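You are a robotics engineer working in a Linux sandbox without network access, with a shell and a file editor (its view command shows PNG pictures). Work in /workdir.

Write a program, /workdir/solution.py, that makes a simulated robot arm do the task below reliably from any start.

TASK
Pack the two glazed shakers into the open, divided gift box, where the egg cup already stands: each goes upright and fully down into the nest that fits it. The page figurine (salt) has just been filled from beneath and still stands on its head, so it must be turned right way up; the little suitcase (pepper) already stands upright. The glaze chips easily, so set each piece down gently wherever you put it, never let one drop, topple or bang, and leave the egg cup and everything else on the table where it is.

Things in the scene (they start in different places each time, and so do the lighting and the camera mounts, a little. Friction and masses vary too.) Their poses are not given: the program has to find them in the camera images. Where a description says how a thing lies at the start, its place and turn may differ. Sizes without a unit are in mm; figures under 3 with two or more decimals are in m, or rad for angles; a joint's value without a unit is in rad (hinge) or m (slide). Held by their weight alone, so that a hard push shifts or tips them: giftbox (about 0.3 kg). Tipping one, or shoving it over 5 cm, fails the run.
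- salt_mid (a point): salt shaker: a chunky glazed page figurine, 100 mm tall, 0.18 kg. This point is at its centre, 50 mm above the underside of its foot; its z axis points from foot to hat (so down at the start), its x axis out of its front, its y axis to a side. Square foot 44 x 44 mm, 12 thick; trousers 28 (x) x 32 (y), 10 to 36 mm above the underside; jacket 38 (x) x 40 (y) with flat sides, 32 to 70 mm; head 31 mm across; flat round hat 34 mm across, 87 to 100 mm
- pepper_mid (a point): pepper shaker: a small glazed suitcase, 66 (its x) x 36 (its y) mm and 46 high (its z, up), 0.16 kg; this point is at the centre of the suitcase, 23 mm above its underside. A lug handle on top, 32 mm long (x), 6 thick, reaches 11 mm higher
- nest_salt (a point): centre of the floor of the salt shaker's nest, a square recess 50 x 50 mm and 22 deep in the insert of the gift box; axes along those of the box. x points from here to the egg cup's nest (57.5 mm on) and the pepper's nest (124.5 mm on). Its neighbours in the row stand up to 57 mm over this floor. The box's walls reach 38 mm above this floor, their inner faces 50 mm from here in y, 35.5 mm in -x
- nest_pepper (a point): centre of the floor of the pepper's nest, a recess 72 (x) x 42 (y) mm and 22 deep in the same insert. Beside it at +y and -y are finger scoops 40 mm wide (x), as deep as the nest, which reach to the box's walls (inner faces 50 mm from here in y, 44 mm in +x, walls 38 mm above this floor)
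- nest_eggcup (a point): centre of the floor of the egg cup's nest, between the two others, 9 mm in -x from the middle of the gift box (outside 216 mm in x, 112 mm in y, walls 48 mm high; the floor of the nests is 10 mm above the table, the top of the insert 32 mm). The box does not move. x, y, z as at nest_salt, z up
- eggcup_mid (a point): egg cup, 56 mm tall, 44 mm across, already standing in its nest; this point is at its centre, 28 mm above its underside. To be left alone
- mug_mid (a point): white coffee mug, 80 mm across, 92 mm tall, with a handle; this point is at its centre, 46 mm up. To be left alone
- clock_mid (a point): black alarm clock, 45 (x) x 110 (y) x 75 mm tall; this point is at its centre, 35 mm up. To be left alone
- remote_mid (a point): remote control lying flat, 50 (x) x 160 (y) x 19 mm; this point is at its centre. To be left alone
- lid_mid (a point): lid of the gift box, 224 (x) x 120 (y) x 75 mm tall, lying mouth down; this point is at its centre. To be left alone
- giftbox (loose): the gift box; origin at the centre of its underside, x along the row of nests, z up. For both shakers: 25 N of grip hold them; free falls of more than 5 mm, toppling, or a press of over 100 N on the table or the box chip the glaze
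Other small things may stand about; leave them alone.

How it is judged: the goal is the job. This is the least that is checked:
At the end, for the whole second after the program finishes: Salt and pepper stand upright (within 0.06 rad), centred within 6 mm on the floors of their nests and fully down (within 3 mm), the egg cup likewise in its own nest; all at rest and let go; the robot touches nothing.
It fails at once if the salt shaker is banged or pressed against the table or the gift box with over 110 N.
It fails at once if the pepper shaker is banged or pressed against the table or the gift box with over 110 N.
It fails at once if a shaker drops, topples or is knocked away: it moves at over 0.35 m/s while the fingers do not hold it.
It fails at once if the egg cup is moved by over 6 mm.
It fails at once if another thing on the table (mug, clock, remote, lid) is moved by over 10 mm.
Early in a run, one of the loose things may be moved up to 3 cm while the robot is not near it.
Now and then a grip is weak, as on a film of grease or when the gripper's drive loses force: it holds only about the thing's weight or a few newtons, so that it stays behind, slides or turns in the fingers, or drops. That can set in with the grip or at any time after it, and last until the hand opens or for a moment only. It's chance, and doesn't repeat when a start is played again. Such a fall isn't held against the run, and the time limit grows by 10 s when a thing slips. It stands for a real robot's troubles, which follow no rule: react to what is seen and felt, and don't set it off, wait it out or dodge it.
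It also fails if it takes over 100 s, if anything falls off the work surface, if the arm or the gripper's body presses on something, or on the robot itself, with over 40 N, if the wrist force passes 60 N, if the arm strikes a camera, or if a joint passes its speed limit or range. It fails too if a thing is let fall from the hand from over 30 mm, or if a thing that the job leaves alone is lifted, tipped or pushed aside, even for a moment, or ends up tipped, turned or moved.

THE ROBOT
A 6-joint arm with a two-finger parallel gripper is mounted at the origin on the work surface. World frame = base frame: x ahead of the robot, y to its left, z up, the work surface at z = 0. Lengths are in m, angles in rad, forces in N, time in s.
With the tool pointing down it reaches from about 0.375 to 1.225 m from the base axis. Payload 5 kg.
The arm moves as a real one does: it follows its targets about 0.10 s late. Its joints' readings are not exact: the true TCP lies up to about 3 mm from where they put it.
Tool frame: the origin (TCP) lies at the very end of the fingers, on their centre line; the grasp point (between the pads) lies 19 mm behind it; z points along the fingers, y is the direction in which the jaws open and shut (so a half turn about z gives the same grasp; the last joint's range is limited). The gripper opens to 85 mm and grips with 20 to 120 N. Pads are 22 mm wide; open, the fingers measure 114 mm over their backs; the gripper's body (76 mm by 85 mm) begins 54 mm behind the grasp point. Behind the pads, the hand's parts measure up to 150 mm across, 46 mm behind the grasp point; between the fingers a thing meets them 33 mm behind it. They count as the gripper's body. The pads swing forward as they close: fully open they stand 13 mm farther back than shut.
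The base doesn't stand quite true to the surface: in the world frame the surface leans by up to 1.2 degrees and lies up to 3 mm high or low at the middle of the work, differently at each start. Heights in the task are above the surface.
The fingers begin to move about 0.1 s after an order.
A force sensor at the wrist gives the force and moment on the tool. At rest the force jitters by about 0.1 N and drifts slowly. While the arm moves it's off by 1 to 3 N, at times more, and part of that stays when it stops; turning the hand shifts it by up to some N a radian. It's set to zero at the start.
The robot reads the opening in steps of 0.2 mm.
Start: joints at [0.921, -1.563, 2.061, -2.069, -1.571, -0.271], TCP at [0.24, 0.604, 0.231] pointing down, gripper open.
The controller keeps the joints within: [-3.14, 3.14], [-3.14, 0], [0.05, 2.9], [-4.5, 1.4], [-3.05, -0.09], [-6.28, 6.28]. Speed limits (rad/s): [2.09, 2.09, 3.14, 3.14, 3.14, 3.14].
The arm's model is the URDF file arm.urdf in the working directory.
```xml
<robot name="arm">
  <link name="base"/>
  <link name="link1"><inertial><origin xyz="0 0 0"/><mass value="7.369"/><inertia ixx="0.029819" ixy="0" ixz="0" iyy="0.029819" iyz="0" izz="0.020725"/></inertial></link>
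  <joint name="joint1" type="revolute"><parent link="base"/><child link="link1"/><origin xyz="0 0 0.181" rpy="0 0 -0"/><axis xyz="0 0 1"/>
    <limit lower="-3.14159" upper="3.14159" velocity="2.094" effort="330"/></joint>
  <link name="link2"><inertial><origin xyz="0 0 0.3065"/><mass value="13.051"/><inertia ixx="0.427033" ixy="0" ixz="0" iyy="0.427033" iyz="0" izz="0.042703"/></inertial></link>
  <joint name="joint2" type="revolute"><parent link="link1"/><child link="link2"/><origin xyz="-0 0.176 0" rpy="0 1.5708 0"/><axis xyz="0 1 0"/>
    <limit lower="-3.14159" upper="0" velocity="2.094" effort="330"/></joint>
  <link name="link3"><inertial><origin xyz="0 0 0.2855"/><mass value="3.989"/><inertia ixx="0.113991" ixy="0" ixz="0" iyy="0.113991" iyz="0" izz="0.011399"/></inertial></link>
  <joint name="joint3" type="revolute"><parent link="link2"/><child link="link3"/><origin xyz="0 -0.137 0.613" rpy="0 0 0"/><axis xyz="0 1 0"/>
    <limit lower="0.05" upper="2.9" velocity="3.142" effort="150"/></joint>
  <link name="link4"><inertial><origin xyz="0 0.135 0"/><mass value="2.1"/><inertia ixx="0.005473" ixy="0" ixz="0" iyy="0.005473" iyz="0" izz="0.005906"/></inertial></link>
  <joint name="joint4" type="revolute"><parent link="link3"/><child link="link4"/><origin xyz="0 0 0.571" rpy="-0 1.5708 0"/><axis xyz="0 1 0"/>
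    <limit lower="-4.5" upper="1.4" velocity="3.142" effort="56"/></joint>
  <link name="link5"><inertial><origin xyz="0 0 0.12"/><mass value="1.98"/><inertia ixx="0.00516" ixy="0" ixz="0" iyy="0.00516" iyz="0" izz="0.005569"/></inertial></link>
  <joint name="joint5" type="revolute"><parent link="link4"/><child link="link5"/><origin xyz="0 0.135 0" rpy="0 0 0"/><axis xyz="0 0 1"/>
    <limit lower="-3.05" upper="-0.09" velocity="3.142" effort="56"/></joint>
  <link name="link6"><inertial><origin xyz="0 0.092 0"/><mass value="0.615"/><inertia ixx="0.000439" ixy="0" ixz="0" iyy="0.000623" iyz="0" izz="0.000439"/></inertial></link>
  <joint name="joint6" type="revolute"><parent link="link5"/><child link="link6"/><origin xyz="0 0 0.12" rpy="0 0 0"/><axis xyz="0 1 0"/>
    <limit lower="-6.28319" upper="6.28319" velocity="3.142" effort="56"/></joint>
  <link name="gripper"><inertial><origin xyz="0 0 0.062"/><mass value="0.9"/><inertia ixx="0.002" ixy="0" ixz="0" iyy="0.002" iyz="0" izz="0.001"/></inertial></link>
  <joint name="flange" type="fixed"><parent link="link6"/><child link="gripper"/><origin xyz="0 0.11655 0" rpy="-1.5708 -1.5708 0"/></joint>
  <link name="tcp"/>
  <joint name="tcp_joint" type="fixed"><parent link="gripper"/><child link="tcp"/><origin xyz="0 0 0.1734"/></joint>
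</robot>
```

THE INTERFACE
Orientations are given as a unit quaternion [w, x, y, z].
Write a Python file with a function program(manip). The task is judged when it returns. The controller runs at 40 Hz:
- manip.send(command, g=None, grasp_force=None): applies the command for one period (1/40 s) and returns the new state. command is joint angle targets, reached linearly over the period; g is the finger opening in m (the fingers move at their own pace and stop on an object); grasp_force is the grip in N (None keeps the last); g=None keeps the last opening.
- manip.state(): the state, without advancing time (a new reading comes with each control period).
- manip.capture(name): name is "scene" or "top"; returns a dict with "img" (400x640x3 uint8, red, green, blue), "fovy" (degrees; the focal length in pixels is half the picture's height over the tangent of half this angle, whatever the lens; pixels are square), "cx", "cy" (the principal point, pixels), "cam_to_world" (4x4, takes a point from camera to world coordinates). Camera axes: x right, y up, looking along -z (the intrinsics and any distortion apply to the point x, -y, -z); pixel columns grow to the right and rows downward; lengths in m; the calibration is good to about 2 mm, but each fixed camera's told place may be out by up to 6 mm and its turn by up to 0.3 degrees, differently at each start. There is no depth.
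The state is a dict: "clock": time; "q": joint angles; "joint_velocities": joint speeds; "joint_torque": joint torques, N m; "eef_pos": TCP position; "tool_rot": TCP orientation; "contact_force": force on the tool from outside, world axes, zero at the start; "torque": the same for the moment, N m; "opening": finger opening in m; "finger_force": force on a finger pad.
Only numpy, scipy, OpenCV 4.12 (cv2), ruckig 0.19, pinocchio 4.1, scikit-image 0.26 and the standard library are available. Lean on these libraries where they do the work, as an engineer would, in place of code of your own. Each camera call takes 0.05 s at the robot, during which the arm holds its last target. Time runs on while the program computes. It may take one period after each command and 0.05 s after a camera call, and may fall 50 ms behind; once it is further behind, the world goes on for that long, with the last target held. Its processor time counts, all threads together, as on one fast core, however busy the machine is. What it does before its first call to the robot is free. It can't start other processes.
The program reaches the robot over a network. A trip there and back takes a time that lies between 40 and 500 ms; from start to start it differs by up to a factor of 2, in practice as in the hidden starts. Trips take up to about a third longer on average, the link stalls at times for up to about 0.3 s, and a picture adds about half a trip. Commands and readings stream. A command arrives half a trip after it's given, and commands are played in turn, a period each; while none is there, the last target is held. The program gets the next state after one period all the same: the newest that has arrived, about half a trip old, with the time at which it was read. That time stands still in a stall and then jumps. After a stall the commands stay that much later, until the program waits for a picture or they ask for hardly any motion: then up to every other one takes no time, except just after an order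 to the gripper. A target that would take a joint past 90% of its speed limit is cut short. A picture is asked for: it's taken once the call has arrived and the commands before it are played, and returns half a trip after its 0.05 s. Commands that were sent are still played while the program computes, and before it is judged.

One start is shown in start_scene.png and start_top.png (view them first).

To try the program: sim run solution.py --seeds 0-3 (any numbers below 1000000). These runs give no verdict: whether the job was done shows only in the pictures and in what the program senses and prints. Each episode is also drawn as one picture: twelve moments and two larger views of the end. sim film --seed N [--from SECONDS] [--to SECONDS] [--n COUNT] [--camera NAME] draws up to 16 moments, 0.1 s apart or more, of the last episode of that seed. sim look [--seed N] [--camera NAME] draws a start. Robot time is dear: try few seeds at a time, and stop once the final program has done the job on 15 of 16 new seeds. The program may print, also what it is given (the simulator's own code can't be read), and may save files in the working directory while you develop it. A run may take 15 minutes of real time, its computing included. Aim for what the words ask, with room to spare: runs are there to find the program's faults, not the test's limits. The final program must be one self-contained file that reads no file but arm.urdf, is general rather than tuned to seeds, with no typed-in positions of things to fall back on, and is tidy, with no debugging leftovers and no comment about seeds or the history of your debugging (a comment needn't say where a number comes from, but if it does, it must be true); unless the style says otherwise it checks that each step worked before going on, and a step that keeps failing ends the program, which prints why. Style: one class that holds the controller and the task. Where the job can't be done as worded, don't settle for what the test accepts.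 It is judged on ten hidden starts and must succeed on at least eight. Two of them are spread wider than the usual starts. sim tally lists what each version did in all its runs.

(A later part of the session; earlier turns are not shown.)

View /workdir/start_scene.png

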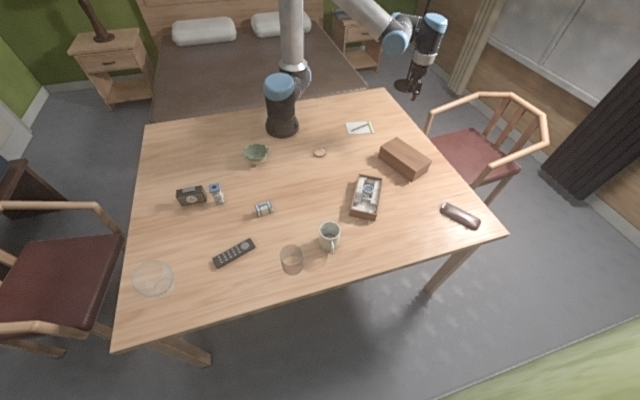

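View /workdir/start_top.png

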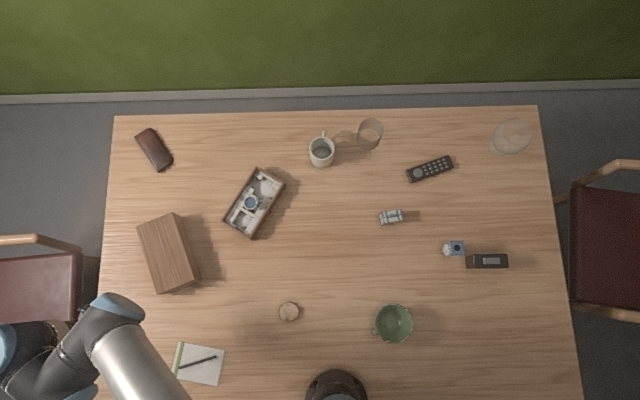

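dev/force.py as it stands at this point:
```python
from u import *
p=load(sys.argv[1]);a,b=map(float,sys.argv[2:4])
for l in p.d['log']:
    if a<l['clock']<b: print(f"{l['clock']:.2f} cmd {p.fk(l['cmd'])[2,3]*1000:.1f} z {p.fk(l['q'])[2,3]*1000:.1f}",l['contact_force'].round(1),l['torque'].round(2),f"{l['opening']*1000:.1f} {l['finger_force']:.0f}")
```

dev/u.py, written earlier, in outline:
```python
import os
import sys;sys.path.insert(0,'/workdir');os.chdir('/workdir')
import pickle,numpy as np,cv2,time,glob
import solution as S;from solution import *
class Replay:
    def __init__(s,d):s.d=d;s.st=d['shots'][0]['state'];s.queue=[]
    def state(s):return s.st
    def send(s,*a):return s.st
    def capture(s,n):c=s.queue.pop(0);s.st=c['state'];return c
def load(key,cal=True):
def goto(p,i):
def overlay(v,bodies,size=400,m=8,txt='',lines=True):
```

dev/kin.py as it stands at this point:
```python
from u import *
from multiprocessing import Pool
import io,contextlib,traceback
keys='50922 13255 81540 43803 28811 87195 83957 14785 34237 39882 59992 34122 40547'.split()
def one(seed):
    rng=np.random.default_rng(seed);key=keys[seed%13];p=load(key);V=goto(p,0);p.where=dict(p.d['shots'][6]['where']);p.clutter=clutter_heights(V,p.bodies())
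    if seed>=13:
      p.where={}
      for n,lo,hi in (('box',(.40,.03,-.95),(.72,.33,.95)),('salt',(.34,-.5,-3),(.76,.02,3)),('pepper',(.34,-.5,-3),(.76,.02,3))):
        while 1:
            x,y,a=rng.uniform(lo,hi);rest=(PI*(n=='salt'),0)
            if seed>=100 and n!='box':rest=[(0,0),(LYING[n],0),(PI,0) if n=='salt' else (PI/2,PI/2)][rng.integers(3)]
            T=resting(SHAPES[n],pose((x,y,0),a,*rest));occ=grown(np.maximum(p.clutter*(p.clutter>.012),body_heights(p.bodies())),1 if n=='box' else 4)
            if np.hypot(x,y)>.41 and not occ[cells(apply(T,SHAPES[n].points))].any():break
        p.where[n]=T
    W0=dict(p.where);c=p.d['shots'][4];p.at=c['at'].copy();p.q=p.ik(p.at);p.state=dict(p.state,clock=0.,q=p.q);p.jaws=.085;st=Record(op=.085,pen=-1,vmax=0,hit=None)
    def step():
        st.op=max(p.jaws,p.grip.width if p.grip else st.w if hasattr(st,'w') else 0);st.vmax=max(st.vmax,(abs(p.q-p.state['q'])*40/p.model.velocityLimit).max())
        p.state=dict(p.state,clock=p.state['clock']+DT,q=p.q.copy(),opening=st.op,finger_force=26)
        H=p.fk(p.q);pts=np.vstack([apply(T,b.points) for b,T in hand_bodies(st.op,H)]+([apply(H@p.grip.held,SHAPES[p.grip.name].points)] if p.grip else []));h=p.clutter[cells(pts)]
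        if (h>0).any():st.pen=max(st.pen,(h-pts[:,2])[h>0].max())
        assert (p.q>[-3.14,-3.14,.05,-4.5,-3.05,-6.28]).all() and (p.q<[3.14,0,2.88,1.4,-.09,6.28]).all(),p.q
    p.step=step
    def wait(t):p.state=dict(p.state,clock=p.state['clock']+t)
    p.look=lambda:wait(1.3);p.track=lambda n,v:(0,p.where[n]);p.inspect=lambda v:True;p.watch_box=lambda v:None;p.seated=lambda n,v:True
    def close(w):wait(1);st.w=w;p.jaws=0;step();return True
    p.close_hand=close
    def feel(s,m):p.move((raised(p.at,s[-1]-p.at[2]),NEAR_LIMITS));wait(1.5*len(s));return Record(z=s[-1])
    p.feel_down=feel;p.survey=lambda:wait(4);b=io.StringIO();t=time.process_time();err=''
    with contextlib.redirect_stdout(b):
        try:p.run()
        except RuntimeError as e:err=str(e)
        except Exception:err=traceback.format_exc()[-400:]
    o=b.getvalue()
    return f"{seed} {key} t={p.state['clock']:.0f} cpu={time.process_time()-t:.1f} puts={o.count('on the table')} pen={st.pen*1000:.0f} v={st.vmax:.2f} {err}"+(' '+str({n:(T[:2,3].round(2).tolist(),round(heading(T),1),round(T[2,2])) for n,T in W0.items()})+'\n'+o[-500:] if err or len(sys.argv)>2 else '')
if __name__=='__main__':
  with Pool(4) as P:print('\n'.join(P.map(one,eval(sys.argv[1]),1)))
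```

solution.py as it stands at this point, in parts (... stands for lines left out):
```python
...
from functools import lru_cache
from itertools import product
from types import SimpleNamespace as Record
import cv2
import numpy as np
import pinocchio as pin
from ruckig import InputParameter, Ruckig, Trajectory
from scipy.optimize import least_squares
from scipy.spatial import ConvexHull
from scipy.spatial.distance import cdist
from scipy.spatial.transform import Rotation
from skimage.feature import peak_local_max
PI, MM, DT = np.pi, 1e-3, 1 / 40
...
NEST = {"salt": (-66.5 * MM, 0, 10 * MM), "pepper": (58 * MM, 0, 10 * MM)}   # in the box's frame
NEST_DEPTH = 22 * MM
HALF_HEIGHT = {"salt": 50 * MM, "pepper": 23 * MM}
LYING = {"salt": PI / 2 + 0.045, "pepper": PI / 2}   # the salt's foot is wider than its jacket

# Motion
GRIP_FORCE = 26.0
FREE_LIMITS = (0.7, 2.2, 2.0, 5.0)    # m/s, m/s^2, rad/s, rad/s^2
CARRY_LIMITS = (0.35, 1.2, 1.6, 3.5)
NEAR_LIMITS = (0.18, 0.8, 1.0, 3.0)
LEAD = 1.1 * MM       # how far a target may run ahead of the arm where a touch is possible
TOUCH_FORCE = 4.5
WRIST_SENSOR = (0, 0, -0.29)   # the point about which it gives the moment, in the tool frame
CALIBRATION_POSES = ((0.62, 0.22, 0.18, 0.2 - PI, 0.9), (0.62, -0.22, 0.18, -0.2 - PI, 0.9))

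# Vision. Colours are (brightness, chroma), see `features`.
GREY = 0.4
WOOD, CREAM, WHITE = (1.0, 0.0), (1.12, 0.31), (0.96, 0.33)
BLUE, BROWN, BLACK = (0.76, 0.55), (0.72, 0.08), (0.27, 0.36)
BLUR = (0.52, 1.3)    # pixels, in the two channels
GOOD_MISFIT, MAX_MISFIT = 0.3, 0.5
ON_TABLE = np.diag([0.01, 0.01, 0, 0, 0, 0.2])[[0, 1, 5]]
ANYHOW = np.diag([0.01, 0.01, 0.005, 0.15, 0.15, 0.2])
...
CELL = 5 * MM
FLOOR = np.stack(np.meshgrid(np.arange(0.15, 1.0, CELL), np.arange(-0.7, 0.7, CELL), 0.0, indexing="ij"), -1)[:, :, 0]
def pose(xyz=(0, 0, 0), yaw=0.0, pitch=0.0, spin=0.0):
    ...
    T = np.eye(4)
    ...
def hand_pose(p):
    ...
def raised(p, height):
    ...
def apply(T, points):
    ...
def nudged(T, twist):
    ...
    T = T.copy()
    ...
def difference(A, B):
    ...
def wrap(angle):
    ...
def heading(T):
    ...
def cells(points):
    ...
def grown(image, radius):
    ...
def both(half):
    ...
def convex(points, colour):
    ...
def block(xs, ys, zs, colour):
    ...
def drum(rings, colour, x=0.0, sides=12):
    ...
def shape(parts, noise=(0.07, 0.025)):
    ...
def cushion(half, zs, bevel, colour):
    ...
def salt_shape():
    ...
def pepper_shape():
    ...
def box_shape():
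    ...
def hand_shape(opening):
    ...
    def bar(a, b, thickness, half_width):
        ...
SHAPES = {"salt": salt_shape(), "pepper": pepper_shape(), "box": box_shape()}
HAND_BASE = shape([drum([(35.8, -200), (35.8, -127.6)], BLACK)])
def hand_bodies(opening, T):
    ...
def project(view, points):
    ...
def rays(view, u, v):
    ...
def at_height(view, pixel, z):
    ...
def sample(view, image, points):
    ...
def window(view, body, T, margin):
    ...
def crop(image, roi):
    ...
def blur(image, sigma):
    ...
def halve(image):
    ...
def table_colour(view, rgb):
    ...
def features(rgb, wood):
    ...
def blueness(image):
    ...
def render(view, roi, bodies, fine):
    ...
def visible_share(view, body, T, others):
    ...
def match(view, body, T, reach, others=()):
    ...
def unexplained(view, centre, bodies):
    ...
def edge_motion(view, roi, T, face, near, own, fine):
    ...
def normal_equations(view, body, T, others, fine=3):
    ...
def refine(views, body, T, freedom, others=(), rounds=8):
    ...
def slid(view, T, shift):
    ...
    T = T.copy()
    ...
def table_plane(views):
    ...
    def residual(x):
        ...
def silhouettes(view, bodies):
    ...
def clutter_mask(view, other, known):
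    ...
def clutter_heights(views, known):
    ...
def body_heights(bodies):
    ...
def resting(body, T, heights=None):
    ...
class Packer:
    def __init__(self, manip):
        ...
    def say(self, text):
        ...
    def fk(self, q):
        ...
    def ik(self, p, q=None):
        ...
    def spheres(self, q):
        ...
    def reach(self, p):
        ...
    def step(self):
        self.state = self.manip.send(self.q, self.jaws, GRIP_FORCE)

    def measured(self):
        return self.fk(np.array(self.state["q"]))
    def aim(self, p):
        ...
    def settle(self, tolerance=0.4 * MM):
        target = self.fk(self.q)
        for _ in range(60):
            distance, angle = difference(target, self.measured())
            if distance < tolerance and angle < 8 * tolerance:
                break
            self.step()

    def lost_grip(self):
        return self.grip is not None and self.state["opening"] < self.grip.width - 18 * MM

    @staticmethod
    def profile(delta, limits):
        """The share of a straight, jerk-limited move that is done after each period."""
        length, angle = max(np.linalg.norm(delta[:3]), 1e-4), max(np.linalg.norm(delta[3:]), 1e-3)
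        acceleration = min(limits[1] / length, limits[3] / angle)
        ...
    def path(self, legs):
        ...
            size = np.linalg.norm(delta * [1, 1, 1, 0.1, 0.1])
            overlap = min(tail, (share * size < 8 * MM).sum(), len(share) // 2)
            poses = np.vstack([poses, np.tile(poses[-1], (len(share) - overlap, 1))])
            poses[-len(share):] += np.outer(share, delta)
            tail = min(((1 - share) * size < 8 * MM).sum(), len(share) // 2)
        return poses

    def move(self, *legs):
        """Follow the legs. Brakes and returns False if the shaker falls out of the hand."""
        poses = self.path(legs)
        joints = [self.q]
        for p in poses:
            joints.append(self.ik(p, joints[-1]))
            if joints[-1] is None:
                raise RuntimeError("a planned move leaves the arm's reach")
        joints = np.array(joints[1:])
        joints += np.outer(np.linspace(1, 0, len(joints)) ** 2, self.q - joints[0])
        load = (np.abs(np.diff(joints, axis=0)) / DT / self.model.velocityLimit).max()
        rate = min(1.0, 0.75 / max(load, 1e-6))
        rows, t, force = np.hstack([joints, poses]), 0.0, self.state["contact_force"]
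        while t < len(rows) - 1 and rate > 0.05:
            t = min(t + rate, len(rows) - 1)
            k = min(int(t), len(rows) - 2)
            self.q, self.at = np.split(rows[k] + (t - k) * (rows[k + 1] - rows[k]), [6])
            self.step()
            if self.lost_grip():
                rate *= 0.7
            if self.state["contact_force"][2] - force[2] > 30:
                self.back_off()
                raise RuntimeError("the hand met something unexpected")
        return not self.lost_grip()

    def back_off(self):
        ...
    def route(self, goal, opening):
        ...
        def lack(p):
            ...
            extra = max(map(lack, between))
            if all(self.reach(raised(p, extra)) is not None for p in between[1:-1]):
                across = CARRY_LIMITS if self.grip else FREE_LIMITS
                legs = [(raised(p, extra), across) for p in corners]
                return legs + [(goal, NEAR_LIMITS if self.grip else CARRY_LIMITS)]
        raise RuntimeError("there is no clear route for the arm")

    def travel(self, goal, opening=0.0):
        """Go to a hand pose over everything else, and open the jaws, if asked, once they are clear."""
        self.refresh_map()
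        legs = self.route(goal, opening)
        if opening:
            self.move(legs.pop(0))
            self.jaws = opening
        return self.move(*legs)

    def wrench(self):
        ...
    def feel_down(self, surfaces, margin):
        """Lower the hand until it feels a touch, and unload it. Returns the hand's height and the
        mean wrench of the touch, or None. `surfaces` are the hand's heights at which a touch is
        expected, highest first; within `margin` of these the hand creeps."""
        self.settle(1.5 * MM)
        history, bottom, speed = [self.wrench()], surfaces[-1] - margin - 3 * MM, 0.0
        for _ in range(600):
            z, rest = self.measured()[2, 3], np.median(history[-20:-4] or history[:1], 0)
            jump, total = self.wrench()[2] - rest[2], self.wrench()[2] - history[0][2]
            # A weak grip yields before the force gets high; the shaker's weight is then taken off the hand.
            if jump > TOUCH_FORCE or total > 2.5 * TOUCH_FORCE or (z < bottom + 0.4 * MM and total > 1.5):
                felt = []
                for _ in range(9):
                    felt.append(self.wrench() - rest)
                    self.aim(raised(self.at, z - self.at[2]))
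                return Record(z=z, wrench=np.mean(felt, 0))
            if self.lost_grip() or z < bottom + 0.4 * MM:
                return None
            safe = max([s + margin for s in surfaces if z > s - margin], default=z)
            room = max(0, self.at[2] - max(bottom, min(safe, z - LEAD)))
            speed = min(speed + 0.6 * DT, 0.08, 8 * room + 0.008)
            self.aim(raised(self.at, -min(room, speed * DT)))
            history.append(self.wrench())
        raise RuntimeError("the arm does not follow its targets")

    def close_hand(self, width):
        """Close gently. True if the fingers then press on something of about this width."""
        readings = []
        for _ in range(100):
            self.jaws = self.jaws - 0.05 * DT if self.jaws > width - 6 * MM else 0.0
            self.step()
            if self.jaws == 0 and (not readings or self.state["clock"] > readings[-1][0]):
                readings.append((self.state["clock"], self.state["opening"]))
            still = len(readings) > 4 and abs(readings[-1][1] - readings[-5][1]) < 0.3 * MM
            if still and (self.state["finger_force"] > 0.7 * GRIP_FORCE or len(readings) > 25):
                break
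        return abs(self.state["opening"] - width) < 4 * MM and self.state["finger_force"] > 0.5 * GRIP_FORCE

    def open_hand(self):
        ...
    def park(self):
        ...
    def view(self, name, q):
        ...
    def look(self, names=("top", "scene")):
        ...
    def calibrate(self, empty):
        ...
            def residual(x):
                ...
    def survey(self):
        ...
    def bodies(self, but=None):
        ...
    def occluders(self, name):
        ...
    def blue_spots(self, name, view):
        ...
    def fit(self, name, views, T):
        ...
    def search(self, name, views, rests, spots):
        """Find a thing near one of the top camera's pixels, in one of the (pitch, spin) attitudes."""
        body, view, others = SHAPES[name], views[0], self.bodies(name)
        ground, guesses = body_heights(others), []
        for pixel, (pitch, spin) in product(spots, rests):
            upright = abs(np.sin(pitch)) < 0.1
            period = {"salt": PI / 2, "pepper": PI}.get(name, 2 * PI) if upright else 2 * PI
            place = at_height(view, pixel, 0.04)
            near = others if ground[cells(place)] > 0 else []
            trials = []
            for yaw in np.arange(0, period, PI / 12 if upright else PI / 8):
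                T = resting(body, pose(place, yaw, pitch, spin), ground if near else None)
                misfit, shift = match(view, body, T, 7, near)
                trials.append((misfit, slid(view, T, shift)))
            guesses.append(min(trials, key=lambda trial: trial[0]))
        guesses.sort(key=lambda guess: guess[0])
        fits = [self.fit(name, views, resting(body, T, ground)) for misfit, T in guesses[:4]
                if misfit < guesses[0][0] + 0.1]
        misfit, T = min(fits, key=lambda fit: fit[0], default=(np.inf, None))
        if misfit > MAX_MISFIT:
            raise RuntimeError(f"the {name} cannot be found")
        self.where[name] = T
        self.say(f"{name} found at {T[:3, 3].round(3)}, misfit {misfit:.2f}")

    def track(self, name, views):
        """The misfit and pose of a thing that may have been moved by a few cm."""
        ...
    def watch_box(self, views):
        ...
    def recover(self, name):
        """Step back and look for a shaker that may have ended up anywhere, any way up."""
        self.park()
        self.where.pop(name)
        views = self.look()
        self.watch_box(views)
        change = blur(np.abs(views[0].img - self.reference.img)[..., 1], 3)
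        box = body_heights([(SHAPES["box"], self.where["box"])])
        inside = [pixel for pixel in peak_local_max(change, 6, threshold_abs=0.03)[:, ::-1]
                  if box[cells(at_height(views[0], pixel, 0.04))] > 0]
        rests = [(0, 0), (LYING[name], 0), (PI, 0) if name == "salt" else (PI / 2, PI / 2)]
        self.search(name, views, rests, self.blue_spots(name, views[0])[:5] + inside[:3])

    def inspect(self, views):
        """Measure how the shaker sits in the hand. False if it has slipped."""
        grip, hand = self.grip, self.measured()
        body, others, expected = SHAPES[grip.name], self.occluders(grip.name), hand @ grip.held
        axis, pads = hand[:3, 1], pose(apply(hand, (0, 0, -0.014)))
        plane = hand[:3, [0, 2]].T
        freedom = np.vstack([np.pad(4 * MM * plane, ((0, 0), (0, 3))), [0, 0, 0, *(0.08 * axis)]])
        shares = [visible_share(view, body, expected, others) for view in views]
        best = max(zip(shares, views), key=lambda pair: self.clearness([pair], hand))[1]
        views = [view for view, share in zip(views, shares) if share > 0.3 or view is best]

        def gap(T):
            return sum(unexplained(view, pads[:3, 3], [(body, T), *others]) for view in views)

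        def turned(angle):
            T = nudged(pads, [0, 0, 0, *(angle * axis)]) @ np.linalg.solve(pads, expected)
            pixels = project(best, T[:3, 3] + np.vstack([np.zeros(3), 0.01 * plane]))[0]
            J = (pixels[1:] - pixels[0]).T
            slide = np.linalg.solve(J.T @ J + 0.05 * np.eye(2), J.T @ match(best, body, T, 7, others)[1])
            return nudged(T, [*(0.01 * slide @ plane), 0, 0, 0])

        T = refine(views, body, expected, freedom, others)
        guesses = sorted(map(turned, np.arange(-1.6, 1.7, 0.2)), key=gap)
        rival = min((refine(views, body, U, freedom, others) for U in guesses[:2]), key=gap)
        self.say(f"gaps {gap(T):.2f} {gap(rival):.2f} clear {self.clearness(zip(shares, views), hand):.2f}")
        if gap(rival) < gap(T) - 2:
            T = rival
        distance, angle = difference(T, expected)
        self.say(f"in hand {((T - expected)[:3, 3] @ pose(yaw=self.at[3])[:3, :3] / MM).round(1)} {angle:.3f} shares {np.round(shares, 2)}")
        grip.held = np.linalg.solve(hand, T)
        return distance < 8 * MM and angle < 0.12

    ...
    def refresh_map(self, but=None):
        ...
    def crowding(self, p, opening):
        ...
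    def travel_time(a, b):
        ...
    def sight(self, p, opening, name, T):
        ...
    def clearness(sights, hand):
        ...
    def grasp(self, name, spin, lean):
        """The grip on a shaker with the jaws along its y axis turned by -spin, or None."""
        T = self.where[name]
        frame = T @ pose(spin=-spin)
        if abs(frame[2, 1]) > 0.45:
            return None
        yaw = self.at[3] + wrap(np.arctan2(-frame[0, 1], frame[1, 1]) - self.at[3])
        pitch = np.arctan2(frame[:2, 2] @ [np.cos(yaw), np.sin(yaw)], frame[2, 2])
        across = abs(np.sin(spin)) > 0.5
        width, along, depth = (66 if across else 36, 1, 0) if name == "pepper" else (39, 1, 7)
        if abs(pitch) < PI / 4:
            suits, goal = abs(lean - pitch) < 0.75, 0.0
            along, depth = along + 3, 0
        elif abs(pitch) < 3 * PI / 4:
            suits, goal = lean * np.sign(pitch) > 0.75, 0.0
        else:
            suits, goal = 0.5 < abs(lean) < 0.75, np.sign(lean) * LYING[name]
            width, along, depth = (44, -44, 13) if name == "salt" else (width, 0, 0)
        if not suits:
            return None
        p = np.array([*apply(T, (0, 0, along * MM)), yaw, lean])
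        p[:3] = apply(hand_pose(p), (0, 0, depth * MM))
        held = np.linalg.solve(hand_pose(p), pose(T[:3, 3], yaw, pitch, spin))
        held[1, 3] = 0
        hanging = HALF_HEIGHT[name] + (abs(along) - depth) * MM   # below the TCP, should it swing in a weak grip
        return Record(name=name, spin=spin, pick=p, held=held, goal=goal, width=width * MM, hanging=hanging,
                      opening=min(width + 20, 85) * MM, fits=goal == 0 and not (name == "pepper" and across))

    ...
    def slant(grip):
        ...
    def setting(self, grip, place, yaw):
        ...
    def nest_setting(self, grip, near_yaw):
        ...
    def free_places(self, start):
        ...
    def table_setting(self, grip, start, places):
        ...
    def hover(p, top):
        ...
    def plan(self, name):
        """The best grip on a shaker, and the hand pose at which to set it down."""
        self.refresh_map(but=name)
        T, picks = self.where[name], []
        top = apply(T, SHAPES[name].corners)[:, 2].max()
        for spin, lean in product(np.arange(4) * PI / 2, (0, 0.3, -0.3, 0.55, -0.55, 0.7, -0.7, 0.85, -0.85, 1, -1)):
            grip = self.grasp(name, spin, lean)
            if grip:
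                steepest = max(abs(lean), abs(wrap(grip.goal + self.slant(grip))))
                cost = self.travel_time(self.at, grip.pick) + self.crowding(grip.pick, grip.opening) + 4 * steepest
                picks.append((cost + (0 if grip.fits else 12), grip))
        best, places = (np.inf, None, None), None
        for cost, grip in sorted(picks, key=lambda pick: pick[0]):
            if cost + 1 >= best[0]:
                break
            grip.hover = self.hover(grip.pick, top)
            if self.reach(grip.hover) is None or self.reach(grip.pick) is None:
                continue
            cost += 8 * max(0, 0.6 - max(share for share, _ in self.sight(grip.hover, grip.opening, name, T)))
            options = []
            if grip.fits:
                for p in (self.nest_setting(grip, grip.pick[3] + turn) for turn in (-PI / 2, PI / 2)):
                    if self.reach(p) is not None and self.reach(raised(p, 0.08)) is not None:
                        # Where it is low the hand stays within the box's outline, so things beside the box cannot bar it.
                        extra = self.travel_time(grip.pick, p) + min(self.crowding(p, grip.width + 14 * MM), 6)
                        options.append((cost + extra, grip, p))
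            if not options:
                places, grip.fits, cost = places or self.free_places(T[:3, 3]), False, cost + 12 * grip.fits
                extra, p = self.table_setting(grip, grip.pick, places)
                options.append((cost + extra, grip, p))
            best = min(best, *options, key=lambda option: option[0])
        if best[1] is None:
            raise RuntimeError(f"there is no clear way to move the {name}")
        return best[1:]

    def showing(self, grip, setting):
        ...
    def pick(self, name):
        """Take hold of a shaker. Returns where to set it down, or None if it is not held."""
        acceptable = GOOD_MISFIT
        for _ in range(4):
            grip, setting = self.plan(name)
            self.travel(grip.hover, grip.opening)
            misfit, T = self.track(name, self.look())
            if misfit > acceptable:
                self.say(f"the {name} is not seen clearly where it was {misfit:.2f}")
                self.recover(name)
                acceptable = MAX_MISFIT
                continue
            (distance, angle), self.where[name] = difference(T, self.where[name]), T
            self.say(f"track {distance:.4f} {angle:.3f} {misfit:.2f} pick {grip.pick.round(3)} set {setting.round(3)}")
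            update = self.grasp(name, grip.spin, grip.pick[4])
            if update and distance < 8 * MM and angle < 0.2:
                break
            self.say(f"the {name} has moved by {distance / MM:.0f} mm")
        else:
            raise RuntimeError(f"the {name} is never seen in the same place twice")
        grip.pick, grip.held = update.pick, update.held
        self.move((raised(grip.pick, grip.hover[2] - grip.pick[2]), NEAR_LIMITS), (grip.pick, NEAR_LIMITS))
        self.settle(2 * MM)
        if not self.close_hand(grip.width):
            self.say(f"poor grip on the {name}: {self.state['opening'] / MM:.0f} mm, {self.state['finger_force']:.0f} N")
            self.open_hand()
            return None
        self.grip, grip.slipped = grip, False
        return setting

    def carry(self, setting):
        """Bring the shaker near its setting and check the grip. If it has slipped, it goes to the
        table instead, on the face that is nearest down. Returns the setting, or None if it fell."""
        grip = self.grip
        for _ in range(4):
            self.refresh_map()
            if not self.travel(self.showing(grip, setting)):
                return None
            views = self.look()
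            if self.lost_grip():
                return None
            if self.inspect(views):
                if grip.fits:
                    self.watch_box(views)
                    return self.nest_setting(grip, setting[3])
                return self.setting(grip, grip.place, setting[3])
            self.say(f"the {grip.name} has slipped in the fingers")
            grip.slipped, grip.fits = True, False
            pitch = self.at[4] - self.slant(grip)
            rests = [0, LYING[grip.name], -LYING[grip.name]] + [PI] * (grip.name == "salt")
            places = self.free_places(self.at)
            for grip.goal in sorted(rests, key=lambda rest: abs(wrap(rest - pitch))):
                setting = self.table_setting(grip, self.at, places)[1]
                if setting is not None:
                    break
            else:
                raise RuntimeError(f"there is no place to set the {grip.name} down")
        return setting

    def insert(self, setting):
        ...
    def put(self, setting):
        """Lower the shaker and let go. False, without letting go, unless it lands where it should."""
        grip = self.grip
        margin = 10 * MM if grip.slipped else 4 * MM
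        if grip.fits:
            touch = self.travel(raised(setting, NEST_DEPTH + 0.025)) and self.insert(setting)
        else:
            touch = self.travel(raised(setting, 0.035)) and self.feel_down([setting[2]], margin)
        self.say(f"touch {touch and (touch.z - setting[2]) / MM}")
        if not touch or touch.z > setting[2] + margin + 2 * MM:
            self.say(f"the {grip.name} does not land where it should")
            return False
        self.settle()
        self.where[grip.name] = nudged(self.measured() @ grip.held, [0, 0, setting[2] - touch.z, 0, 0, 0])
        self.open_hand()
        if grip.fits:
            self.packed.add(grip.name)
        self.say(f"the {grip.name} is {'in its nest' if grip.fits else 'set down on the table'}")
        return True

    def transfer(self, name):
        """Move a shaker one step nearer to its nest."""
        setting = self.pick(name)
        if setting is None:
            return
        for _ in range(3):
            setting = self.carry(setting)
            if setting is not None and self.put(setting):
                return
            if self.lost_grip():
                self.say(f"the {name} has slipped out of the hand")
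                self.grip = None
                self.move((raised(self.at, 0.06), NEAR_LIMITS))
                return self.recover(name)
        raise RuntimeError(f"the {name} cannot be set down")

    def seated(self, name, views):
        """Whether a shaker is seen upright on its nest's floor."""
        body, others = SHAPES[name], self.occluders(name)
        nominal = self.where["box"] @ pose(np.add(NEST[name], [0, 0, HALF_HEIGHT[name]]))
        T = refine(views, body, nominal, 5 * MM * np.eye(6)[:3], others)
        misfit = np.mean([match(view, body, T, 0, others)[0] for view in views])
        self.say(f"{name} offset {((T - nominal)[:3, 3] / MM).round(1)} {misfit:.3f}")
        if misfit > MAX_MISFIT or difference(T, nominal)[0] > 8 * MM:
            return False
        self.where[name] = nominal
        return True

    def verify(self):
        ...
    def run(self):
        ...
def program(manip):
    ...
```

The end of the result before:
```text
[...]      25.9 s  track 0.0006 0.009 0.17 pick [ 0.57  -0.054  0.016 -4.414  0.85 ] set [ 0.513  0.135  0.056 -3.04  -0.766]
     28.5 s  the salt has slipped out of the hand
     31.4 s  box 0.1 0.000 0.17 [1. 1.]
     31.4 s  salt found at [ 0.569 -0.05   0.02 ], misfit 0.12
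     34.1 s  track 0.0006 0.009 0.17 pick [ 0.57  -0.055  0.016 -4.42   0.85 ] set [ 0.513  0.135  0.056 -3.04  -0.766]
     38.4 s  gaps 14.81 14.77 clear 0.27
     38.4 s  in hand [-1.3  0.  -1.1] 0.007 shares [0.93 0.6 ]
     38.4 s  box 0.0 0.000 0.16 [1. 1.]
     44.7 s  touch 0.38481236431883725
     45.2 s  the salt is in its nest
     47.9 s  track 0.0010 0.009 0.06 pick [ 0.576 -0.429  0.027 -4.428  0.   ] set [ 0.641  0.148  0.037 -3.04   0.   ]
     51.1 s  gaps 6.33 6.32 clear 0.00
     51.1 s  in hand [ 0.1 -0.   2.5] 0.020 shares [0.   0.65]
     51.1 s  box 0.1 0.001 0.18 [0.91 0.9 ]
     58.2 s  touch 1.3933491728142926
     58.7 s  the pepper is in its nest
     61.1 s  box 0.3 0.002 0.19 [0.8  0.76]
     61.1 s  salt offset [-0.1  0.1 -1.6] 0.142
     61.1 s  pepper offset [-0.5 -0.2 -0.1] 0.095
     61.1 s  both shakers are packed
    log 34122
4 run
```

```bash
cd /workdir; for a in "34122 18.4 20.3" "34122 26.9 28.5" "34122 35.2 36.9" "59992 17.2 19.2"; do echo $a; python3 dev/force.py $a | awk 'NR%3==0'; done
```

```text
34122 18.4 20.3
18.47 cmd 15.5 z 23.1 [-0.6  0.1 -1.3] [1.58 0.52 0.05] 59.0 0
18.54 cmd 15.5 z 17.8 [ 0.  -0.  -0.9] [1.57 0.53 0.05] 59.0 0
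18.62 cmd 15.5 z 15.8 [ 0.1  0.  -0.5] [1.52 0.5  0.  ] 59.0 0
18.69 cmd 15.5 z 15.5 [-0.3 -0.  -0.3] [1.47 0.5  0.01] 59.0 0
18.77 cmd 15.5 z 15.5 [-0.3  0.   0. ] [1.47 0.49 0.03] 59.0 0
18.84 cmd 15.5 z 15.5 [-0.3 -0.1 -0.2] [1.46 0.5  0.03] 56.1 0
18.92 cmd 15.5 z 15.5 [-0.2 -0.3  0. ] [1.47 0.49 0.04] 52.4 0
18.99 cmd 15.5 z 15.5 [ 0.  -0.2 -0.1] [1.47 0.5  0.03] 48.7 0
19.07 cmd 15.5 z 15.5 [-0.  -0.1 -0.4] [1.46 0.49 0.03] 44.8 0
19.14 cmd 15.5 z 15.5 [-0.2 -0.3 -0.4] [1.47 0.5  0.05] 41.1 0
19.22 cmd 15.5 z 15.6 [-1.4  0.8  5.9] [ 0.49  0.3  -0.14] 37.6 26
19.29 cmd 15.5 z 15.6 [-0.9 -0.1  1.5] [ 1.2   0.47 -0.06] 37.6 27
19.48 cmd 15.7 z 15.6 [-0.1 -0.5 -0.6] [1.53 0.48 0.04] 37.8 14
19.56 cmd 18.7 z 15.6 [-0.  -0.5  0. ] [1.42 0.46 0.05] 37.8 8
19.63 cmd 27.4 z 15.6 [ 0.3 -0.3 -0.9] [1.6  0.46 0.1 ] 37.8 8
19.71 cmd 40.1 z 16.8 [ 0.4 -0.3 -1.8] [1.7  0.47 0.12] 37.8 8
19.78 cmd 52.7 z 22.0 [ 0.6 -1.7 -1.9] [1.74 0.48 0.11] 37.8 7
19.86 cmd 61.2 z 32.1 [ 0.5 -0.6 -1.2] [1.6  0.52 0.04] 37.8 5
19.93 cmd 64.0 z 44.5 [-1.9 -1.   0.3] [ 1.48  0.58 -0.07] 37.4 5
20.01 cmd 64.4 z 55.5 [-0.5  0.1  1.1] [1.35 0.45 0.02] 26.8 0
20.08 cmd 64.7 z 61.8 [-0.1  0.2  0.4] [1.42 0.45 0.05] 14.7 0
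20.16 cmd 64.9 z 63.8 [-0.4 -0.1 -0.8] [1.49 0.48 0.09] 2.5 0
20.23 cmd 64.9 z 64.2 [-0.7 -0.4 -0. ] [1.34 0.5  0.01] 0.0 0
34122 26.9 28.5
26.97 cmd 15.5 z 15.4 [-0.2 -0.3 -0.1] [1.48 0.48 0.04] 59.0 0
27.04 cmd 15.5 z 15.5 [-0.  -0.5 -0.1] [1.46 0.48 0.02] 58.4 0
27.12 cmd 15.5 z 15.5 [-0.  -0.5  0.1] [1.48 0.47 0.03] 54.9 0
27.19 cmd 15.5 z 15.5 [-0.2 -0.5  0. ] [1.47 0.48 0.03] 51.0 0
27.27 cmd 15.5 z 15.5 [-0.  -0.6  0.2] [1.46 0.48 0.05] 47.3 0
27.34 cmd 15.5 z 15.5 [ 0.  -0.5 -0.1] [1.47 0.49 0.03] 43.6 0
27.42 cmd 15.5 z 15.5 [ 0.1 -0.5  0. ] [1.46 0.47 0.02] 39.8 0
27.48 cmd 15.5 z 15.6 [-0.6 -0.3  1.6] [ 1.24  0.5  -0.07] 37.6 28
27.57 cmd 15.5 z 15.6 [-0.5 -0.3  1.1] [ 1.26  0.48 -0.04] 37.6 28
27.73 cmd 16.2 z 15.6 [-0.3 -0.4  0.9] [ 1.32  0.46 -0.02] 37.6 27
27.80 cmd 20.9 z 15.6 [ 0.1 -0.8  0. ] [1.39 0.42 0.05] 37.8 12
27.88 cmd 31.4 z 15.7 [ 0.3 -0.6 -1.8] [1.69 0.5  0.08] 37.8 12
27.95 cmd 44.5 z 17.9 [ 0.4 -0.5 -2.9] [1.78 0.5  0.09] 37.8 11
28.02 cmd 56.2 z 24.8 [-0.3 -0.2 -3. ] [1.74 0.49 0.08] 37.8 10
28.10 cmd 62.6 z 36.1 [ 0.  -0.9 -1.6] [ 1.54  0.6  -0.04] 37.8 6
28.18 cmd 64.2 z 48.5 [ 0.6 -0.5 -0.4] [1.41 0.46 0.02] 34.3 0
28.25 cmd 64.5 z 58.2 [ 0.1 -0.8  0.2] [1.37 0.43 0.03] 22.3 0
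28.32 cmd 64.8 z 62.8 [-0.   0.1  0.6] [1.45 0.44 0.06] 10.3 0
28.40 cmd 64.9 z 64.0 [ 0.2 -0.3  0.4] [1.39 0.47 0.04] 0.4 0
28.48 cmd 64.9 z 64.4 [-0.4 -0.4  0.1] [1.32 0.49 0.02] 0.0 0
34122 35.2 36.9
35.27 cmd 15.5 z 15.5 [-0.2 -0.4 -0.1] [1.5  0.46 0.03] 57.4 0
35.34 cmd 15.5 z 15.5 [-0.2 -0.2  0. ] [1.45 0.49 0.03] 53.5 0
35.42 cmd 15.5 z 15.5 [-0.5 -0.5 -0.1] [1.47 0.47 0.02] 49.9 0
35.48 cmd 15.5 z 15.5 [-0.2 -0.4 -0. ] [1.46 0.47 0.03] 46.8 0
35.57 cmd 15.5 z 15.5 [-0.1 -0.4  0.1] [1.47 0.48 0.03] 42.3 0
35.64 cmd 15.5 z 15.5 [-0.3 -0.2 -0.1] [1.47 0.47 0.03] 38.6 0
35.72 cmd 15.5 z 15.6 [-0.4 -0.1  1.6] [ 1.24  0.44 -0.01] 37.6 28
35.88 cmd 15.6 z 15.6 [-0.5  0.   1.4] [ 1.25  0.46 -0.04] 37.6 28
35.96 cmd 17.1 z 15.6 [-0.7 -0.2  1.5] [ 1.25  0.44 -0.04] 37.6 28
36.03 cmd 23.9 z 15.6 [-0.2 -0.5  0.6] [1.37 0.43 0.04] 37.6 28
36.11 cmd 35.7 z 16.2 [ 0.  -0.1 -3.2] [2.04 0.65 0.05] 37.6 27
36.18 cmd 48.8 z 20.2 [-0.   0.6 -3.8] [2.1  0.68 0.02] 37.6 27
36.26 cmd 59.0 z 28.5 [ 0.   0.  -3.1] [2.08 0.65 0.03] 37.6 27
36.33 cmd 63.5 z 38.8 [ 0.   0.2 -2.1] [1.94 0.63 0.04] 37.6 27
36.41 cmd 64.3 z 52.1 [-0.2 -0.7 -1.7] [1.81 0.55 0.04] 37.6 27
36.48 cmd 64.6 z 60.1 [-0.1 -0.9 -0.5] [1.79 0.52 0.06] 37.6 27
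36.56 cmd 65.1 z 63.3 [ 0.2  0.4 -2.2] [1.9  0.57 0.08] 37.6 27
36.63 cmd 65.7 z 63.9 [-0.6  0.1 -2.3] [1.91 0.61 0.05] 37.6 27
36.71 cmd 66.5 z 64.2 [-0.1  0.4 -2.7] [1.84 0.57 0.07] 37.6 27
36.78 cmd 67.3 z 64.6 [-0.5  0.4 -2.4] [1.65 0.56 0.07] 37.6 27
36.86 cmd 68.2 z 65.1 [-1.   0.7 -2.3] [1.47 0.55 0.03] 37.6 27
59992 17.2 19.2
17.26 cmd 15.7 z 46.0 [-0.2  0.7  0.1] [ 1.46 -0.41  0.01] 59.0 0
17.33 cmd 15.5 z 33.8 [-0.4  0.8 -0.3] [ 1.53 -0.4   0.02] 59.0 0
17.41 cmd 15.5 z 24.0 [-0.5  0.9 -1.1] [ 1.58 -0.43  0.01] 59.0 0
17.48 cmd 15.5 z 18.2 [-0.3 -0.  -1.6] [ 1.57 -0.41  0.01] 59.0 0
17.56 cmd 15.5 z 15.9 [-0.3  0.3 -0.2] [ 1.5  -0.41  0.  ] 59.0 0
17.63 cmd 15.5 z 15.5 [-0.4 -0.1 -0. ] [ 1.47 -0.39  0.01] 59.0 0
17.71 cmd 15.5 z 15.5 [-0.2 -0.3 -0.1] [ 1.45 -0.39 -0.03] 58.0 0
17.77 cmd 15.5 z 15.5 [-0.4 -0.1  0. ] [ 1.45 -0.39 -0.  ] 54.5 0
17.86 cmd 15.5 z 15.5 [-0.5  0.   0. ] [ 1.45 -0.39  0.01] 50.6 0
17.93 cmd 15.5 z 15.5 [-0.5  0.1  0.1] [ 1.47 -0.38  0.01] 46.9 0
18.01 cmd 15.5 z 15.5 [-0.7 -0.3  0.4] [ 1.4  -0.37 -0.01] 43.3 0
18.08 cmd 15.5 z 15.5 [-0.8  1.3  4.3] [ 0.83 -0.06 -0.17] 39.6 20
18.16 cmd 15.5 z 15.6 [-0.7  0.5  1.7] [ 1.22 -0.19 -0.11] 39.6 26
18.23 cmd 15.7 z 15.6 [-0.9  0.4  1.6] [ 1.22 -0.22 -0.11] 39.6 26
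18.30 cmd 18.7 z 15.6 [-0.6  0.3  1.1] [ 1.31 -0.31 -0.02] 39.6 26
18.38 cmd 27.4 z 15.8 [-0.1 -0.2 -2. ] [ 1.84 -0.49  0.  ] 39.8 18
18.46 cmd 40.1 z 17.9 [-0.1  0.4 -2.7] [ 1.86 -0.54  0.02] 39.8 15
18.53 cmd 52.7 z 24.8 [-0.3  1.  -4.9] [ 2.11 -0.56 -0.01] 39.4 35
18.61 cmd 61.2 z 36.0 [-0.7 -0.2 -2.8] [ 1.93 -0.51 -0.  ] 39.4 35
18.68 cmd 64.0 z 47.1 [-0.3 -0.2 -1.2] [ 1.81 -0.48  0.  ] 39.4 35
18.76 cmd 64.4 z 58.1 [-0.1  0.9 -0.7] [ 1.73 -0.52  0.02] 39.4 35
18.82 cmd 64.7 z 62.5 [ 0.5  1.  -1.8] [ 1.82 -0.51  0.04] 39.4 35
18.91 cmd 65.3 z 63.9 [ 0.6  0.7 -2.9] [ 1.9  -0.55  0.03] 39.4 35
18.97 cmd 66.0 z 64.2 [ 0.2  1.3 -3.1] [ 1.87 -0.5   0.02] 39.4 35
18.97 cmd 66.8 z 64.2 [ 0.2  1.3 -3.1] [ 1.87 -0.5   0.02] 39.4 35
18.97 cmd 67.7 z 64.2 [ 0.2  1.3 -3.1] [ 1.87 -0.5   0.02] 39.4 35
```

```bash
cd /workdir; cat > dev/dips.py <<'E'
from u import *
for key in sys.argv[1:]:
    L=pickle.load(open(f'data/r{key}.pkl','rb'))['log'];g=np.array([l['g'] for l in L]);f=np.array([l['finger_force'] for l in L]);o=np.array([l['opening'] for l in L])*1000;t=np.array([l['clock'] for l in L])
    e=np.flatnonzero(np.diff(np.r_[0,g==0,0]));print(key)
    for a,b in e.reshape(-1,2):
        k=a+np.argmax(f[a:b]>18);F=f[k+3:b];
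        if len(F)<5:continue
        j=k+3+np.argmax(F<19)
        print(f'  t={t[k]:.1f} w={o[k+3]:.1f}..{o[b-1]:.1f} f {F.min():.0f}..{F.max():.0f} end {F[-1]:.0f}',f'dip at +{t[j]-t[k]:.2f} {f[j-2:j+24:2].round()}' if F.min()<19 else '')
E
python3 dev/dips.py 34237 39882 59992 34122 40547
cat > dev/t14.py <<'E'
from u import *
p=load('39882');N=len(p.d['shots'])//2
for i in range(N):
    V=goto(p,i);g=p.grip
    if not g or not g.fits:continue
    p.refresh_map();print(g.name,p.at)
    for turn in np.arange(12)*PI/6:
        u=p.at+[0,0,0,turn-PI,0]
        if p.reach(u) is None:print(u[3].round(2),'-');continue
        s=p.sight(u,g.width,g.name,hand_pose(u)@g.held);print(u[3].round(2),[round(float(a),2) for a,_ in s],p.clearness(s,hand_pose(u)).round(2),p.crowding(u,g.width))
E
python3 dev/t14.py
```

```text
34237
  t=8.4 w=43.5..43.5 f 26..28 end 27 
  t=18.3 w=37.6..37.6 f 27..29 end 27 
  t=33.0 w=35.5..35.3 f 11..36 end 34 dip at +1.26 [27. 13. 34. 34. 34. 34. 34. 34. 34. 34. 34. 34. 34.]
39882
  t=8.1 w=43.5..43.5 f 26..28 end 27 
  t=18.5 w=37.6..37.6 f 27..28 end 27 
  t=31.0 w=35.5..35.5 f 27..28 end 27 
59992
  t=8.3 w=43.5..43.5 f 27..29 end 27 
  t=18.1 w=39.6..39.4 f 15..37 end 35 dip at +0.30 [26. 18. 16. 15. 35. 35. 35. 35. 35. 35. 35. 35. 35.]
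  t=32.2 w=35.7..35.7 f 26..28 end 26 
34122
  t=9.0 w=43.5..43.5 f 26..29 end 27 
  t=19.2 w=37.6..0.0 f 0..27 end 0 dip at +0.27 [27. 14.  9.  8.  8.  8.  8.  7.  6.  4.  5.  0.  0.]
  t=27.5 w=37.6..0.0 f 0..28 end 0 dip at +0.28 [27. 16. 12. 12. 12. 11. 11.  9.  6.  7.  0.  0.  0.]
  t=35.7 w=37.6..37.6 f 27..29 end 28 
  t=49.5 w=35.5..35.5 f 27..29 end 27 
40547
  t=9.6 w=43.5..43.5 f 26..29 end 27 
  t=22.1 w=37.6..37.6 f 27..29 end 27 
  t=45.1 w=35.5..35.5 f 27..30 end 27 
salt [ 0.535  0.005  0.076 -2.078 -0.766]
-5.22 [0.82, 0.86] 0.4 0.0
-4.7 [0.85, 0.73] 0.34 0.0
-4.17 [0.88, 0.6] 0.27 0.0
-3.65 [0.95, 0.0] 0.0 0.0
-3.13 [0.98, 0.12] 0.07 0.0
-2.6 [0.0, 0.6] 0.15 0.0
-2.08 [0.0, 0.78] 0.33 0.0
-1.55 [0.82, 0.85] 0.39 0.0
-1.03 [0.83, 0.92] 0.37 0.0
-0.51 [0.89, 1.0] 0.35 0.0
0.02 -
0.54 [0.86, 0.92] 0.4 0.0
pepper [ 0.63  -0.18   0.057 -1.555  0.   ]
-4.7 [0.0, 0.67] 0.23 0.0
-4.17 [0.0, 0.6] 0.14 0.0
-3.65 [0.0, 0.76] 0.05 0.0
-3.13 [0.0, 0.97] 0.0 0.0
-2.6 [0.0, 0.7] 0.08 0.0
-2.08 [0.0, 0.59] 0.17 0.0
-1.55 [0.0, 0.67] 0.23 0.0
-1.03 [0.0, 0.6] 0.14 0.0
-0.51 [0.0, 0.76] 0.05 0.0
0.02 [0.0, 0.97] 0.0 0.0
0.54 [0.0, 0.7] 0.08 0.0
1.06 [0.0, 0.59] 0.17 0.0
```

```bash
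cd /workdir; python3 - <<'E'
s=open('solution.py').read()
def rep(a,b,new):
    global s
    i=s.index(a);j=s.index(b,i);s=s[:i]+new+s[j:]
def sub(a,b):
    global s
    assert a in s,a
    s=s.replace(a,b)
sub('''        self.state = self.manip.send(self.q, self.jaws, GRIP_FORCE)
''','''        self.state = self.manip.send(self.q, self.jaws, GRIP_FORCE)
        if self.grip and self.weak_grip():
            self.grip.checked = False
''')
sub('''    def lost_grip(self):
        return self.grip is not None and self.state["opening"] < self.grip.width - 18 * MM
''','''    def weak_grip(self):
        return self.state["finger_force"] < 0.65 * GRIP_FORCE

    def lost_grip(self):
        return self.grip is not None and self.state["opening"] < self.grip.width - 18 * MM

    def doubtful_grip(self):
        """Whether the grip is lost, or has been felt to weaken since it was checked. A grip that
        is already known to be bad is put up with until the shaker is down."""
        return self.lost_grip() or not (self.grip.checked or self.grip.slipped)
''')
sub('''    def move(self, *legs):
        """Follow the legs. Brakes and returns False if the shaker falls out of the hand."""
        poses = self.path(legs)''','''    def move(self, *legs, alarm=None):
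        """Follow the legs. Brakes and returns False on an alarm, by default a lost grip."""
        poses, alarm = self.path(legs), alarm or self.lost_grip''')
sub('''            if self.lost_grip():
                rate *= 0.7''','''            if alarm():
                rate *= 0.75''')
sub("        return not self.lost_grip()\n","        return not alarm()\n")
sub("def travel(self, goal, opening=0.0):","def travel(self, goal, opening=0.0, alarm=None):")
sub("        return self.move(*legs)\n","        return self.move(*legs, alarm=alarm)\n")
sub("            if self.lost_grip() or z < bottom + 0.4 * MM:\n","            if self.lost_grip() or z < bottom + 0.4 * MM or (z > surfaces[0] + 2 * margin and self.doubtful_grip()):\n")
sub(''' and self.state["finger_force"] > 0.5 * GRIP_FORCE''',''' and not self.weak_grip()''')
sub('''(self.state["finger_force"] > 0.7 * GRIP_FORCE or len(readings) > 25)''','''(not self.weak_grip() or len(readings) > 25)''')
sub('''        grip.held = np.linalg.solve(hand, T)
        return distance < 8 * MM and angle < 0.12''','''        grip.held, grip.checked = np.linalg.solve(hand, T), True
        return distance < 9 * MM and angle < 0.12 and (grip.slipped or not self.weak_grip())''')
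sub("self.clearness(zip(shares, views), hand):.2f}","0}")
sub("        self.grip, grip.slipped = grip, False\n","        self.grip, grip.slipped, grip.checked = grip, False, False\n")
sub("self.travel(raised(setting, NEST_DEPTH + 0.025)) and","self.travel(raised(setting, NEST_DEPTH + 0.025), alarm=self.doubtful_grip) and")
sub("self.travel(raised(setting, 0.035)) and","self.travel(raised(setting, 0.035), alarm=self.doubtful_grip) and")
sub('''        elif abs(pitch) < 3 * PI / 4:
            suits, goal = lean * np.sign(pitch) > 0.75, 0.0
''','''        elif abs(pitch) < 3 * PI / 4 and abs(lean) < 0.4:   # only to lay it where it can be stood up
            suits, goal, depth = True, np.sign(pitch) * LYING[name], 4
        elif abs(pitch) < 3 * PI / 4:
            suits, goal = lean * np.sign(pitch) > 0.75, 0.0
''')
sub('''                picks.append((cost + (0 if grip.fits else 12), grip))''','''                steps = 0 if grip.fits else 1 + (name == "pepper" and grip.goal != 0)
                picks.append((cost + STEP_COST * steps, grip))''')
sub("cost + 12 * grip.fits","cost + STEP_COST * grip.fits")
sub("TOUCH_FORCE = 4.5\n","TOUCH_FORCE = 4.5\nSTEP_COST = 14.0      # of setting a shaker down and picking it up again; the planner's costs are in seconds\n")
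sub('''        self.search(name, views, rests, self.blue_spots(name, views[0])[:5] + inside[:3])
''','''        misfit = self.search(name, views, rests, self.blue_spots(name, views[0])[:5] + inside[:3])
        if self.seated(name, views, min(GOOD_MISFIT, misfit + 0.03)):
            self.say(f"the {name} has dropped into its nest")
            self.packed.add(name)
''')
sub('''misfit {misfit:.2f}")

    def track''','''misfit {misfit:.2f}")
        return misfit

    def track''')
sub("def seated(self, name, views):","def seated(self, name, views, acceptable=GOOD_MISFIT):")
sub("if misfit > MAX_MISFIT or difference(T, nominal)[0] > 8 * MM:","if misfit > acceptable or difference(T, nominal)[0] > 7 * MM:")
sub('''                self.recover(name)
                acceptable = MAX_MISFIT
                continue''','''                self.recover(name)
                if name in self.packed:
                    return None
                acceptable = MAX_MISFIT
                continue''')
open('solution.py','w').write(s)
E
sed -i 's/p.seated=lambda n,v:True/p.seated=lambda n,v:True;p.doubtful_grip=lambda:False/' dev/kin.py
python3 dev/kin.py "range(100,180)" | grep -v -e ' s  ' -e '^$' | awk '{split($3,a,"=");split($6,b,"=")} NF>7 || a[2]>58 || b[2]>-10' | cut -c1-330
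cat > dev/t15.py <<'E'
from u import *
from multiprocessing import Pool
import io,contextlib
def one(key):
    p=load(key);N=len(p.d['shots'])//2;b=io.StringIO()
    with contextlib.redirect_stdout(b):
      print(key);p.park=lambda:None;L=p.look
      for i in (0,N-1):
        p.look=L;V=goto(p,i);p.look=lambda:V;W=dict(p.d['shots'][6]['where'] if i==0 else p.d['where']);p.watch_box=lambda v:None
        for n in NEST:
            p.where=dict(W);t=time.time()
            try:p.recover(n)
            except RuntimeError as e:print(e)
            print('       ->',n,np.round(difference(p.where[n],W[n])[0]*1000,1),p.where[n][2,2].round(2),round(time.time()-t,1),'s')
    return b.getvalue()
with Pool(4) as P:print(''.join(P.map(one,sys.argv[1:])))
E
python3 dev/t15.py 34237 39882 59992 34122 40547
```

```text
101 59992 t=59 cpu=0.7 puts=2 pen=-29 v=0.75 
109 87195 t=46 cpu=0.8 puts=1 pen=3 v=0.75 
112 34237 t=59 cpu=0.6 puts=2 pen=-72 v=0.75 
126 39882 t=38 cpu=0.5 puts=0 pen=-5 v=0.75 
131 13255 t=67 cpu=0.8 puts=3 pen=-27 v=0.75 
135 87195 t=69 cpu=0.9 puts=3 pen=-73 v=0.75 
146 43803 t=48 cpu=1.1 puts=1 pen=-4 v=0.75 
149 83957 t=57 cpu=1.0 puts=2 pen=-3 v=0.75 
156 50922 t=59 cpu=1.0 puts=2 pen=-161 v=0.75 
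167 34122 t=68 cpu=1.4 puts=3 pen=-90 v=0.75 
169 50922 t=59 cpu=1.1 puts=2 pen=-14 v=0.75 
172 43803 t=69 cpu=1.3 puts=3 pen=-21 v=0.75 
178 39882 t=66 cpu=1.5 puts=3 pen=-64 v=0.69 
34237
  0.4 s  salt found at [ 0.608 -0.18   0.05 ], misfit 0.09
  0.4 s  salt offset [  3.   -0.7 -25.4] 0.324
       -> salt 1.0 -1.0 0.6 s
  0.4 s  pepper found at [ 0.495 -0.323  0.023], misfit 0.09
  0.4 s  pepper offset [-4.2 -3.3  4.6] 0.174
       -> pepper 0.1 1.0 0.7 s
 45.2 s  salt found at [0.594 0.133 0.062], misfit 0.11
 45.2 s  salt offset [-0.3  0.7 -0.2] 0.124
 45.2 s  the salt has dropped into its nest
       -> salt 0.0 1.0 1.3 s
 45.2 s  pepper found at [0.688 0.066 0.059], misfit 0.13
 45.2 s  pepper offset [ 0.8 -0.8  0.5] 0.078
 45.2 s  the pepper has dropped into its nest
       -> pepper 0.0 1.0 2.1 s
39882
  0.3 s  salt found at [ 0.558 -0.315  0.05 ], misfit 0.10
  0.3 s  salt offset [  7.1   0.1 -29.7] 0.200
       -> salt 0.2 -1.0 0.7 s
  0.3 s  pepper found at [ 0.671 -0.22   0.023], misfit 0.12
  0.3 s  pepper offset [ 4.2  0.1 -4.7] 0.215
       -> pepper 0.1 1.0 0.6 s
 41.4 s  salt found at [0.657 0.223 0.064], misfit 0.16
 41.4 s  salt offset [ 0.4  0.5 -0.4] 0.184
 41.4 s  the salt has dropped into its nest
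       -> salt 0.0 1.0 1.3 s
 41.4 s  pepper found at [0.655 0.231 0.076], misfit 0.22
 41.4 s  pepper offset [-0.7 -0.2 -0.2] 0.082
 41.4 s  the pepper has dropped into its nest
       -> pepper 0.0 1.0 2.1 s
59992
  0.3 s  salt found at [ 0.602 -0.051  0.05 ], misfit 0.09
  0.3 s  salt offset [  3.3   3.8 -16.7] 0.422
       -> salt 0.0 -1.0 0.6 s
  0.3 s  pepper found at [ 0.537 -0.3    0.023], misfit 0.11
  0.3 s  pepper offset [-3.   1.1  9.6] 0.206
       -> pepper 0.4 1.0 0.8 s
 42.9 s  salt found at [0.425 0.204 0.06 ], misfit 0.13
 42.9 s  salt offset [ 0.6  0.9 -2. ] 0.137
 42.9 s  the salt has dropped into its nest
       -> salt 0.0 1.0 1.7 s
 42.9 s  pepper found at [0.532 0.144 0.041], misfit 0.14
 42.9 s  pepper offset [ 0.8  0.1 -0.2] 0.130
 42.9 s  the pepper has dropped into its nest
       -> pepper 0.0 1.0 1.7 s
34122
  0.3 s  salt found at [ 0.696 -0.114  0.05 ], misfit 0.15
  0.3 s  salt offset [  1.2   9.9 -31.3] 0.294
       -> salt 0.0 -1.0 0.6 s
  0.3 s  pepper found at [ 0.576 -0.429  0.023], misfit 0.08
  0.3 s  pepper offset [-5.1  4.8 -2.9] 0.199
       -> pepper 0.0 1.0 0.9 s
 61.1 s  salt found at [0.519 0.142 0.06 ], misfit 0.11
 61.1 s  salt offset [-0.1  0.1 -1.7] 0.143
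 61.1 s  the salt has dropped into its nest
       -> salt 0.0 1.0 1.5 s
 61.1 s  pepper found at [0.635 0.147 0.073], misfit 0.14
 61.1 s  pepper offset [-0.5 -0.2 -0.1] 0.095
 61.1 s  the pepper has dropped into its nest
       -> pepper 0.0 1.0 1.9 s
40547
  0.4 s  salt found at [ 0.424 -0.261  0.05 ], misfit 0.12
  0.4 s  salt offset [  2.7   3.4 -20.4] 0.341
       -> salt 0.5 -1.0 0.5 s
  0.4 s  pepper found at [ 0.537 -0.204  0.023], misfit 0.08
  0.4 s  pepper offset [-2.7  1.1  2.7] 0.171
       -> pepper 0.4 1.0 0.7 s
 65.4 s  salt found at [0.442 0.203 0.061], misfit 0.12
 65.4 s  salt offset [ 1.6  4.1 -0.4] 0.113
 65.4 s  the salt has dropped into its nest
       -> salt 0.0 1.0 1.4 s
 65.4 s  pepper found at [0.549 0.144 0.045], misfit 0.11
 65.4 s  pepper offset [0.2 1.7 0.1] 0.094
 65.4 s  the pepper has dropped into its nest
       -> pepper 0.0 1.0 1.8 s
```

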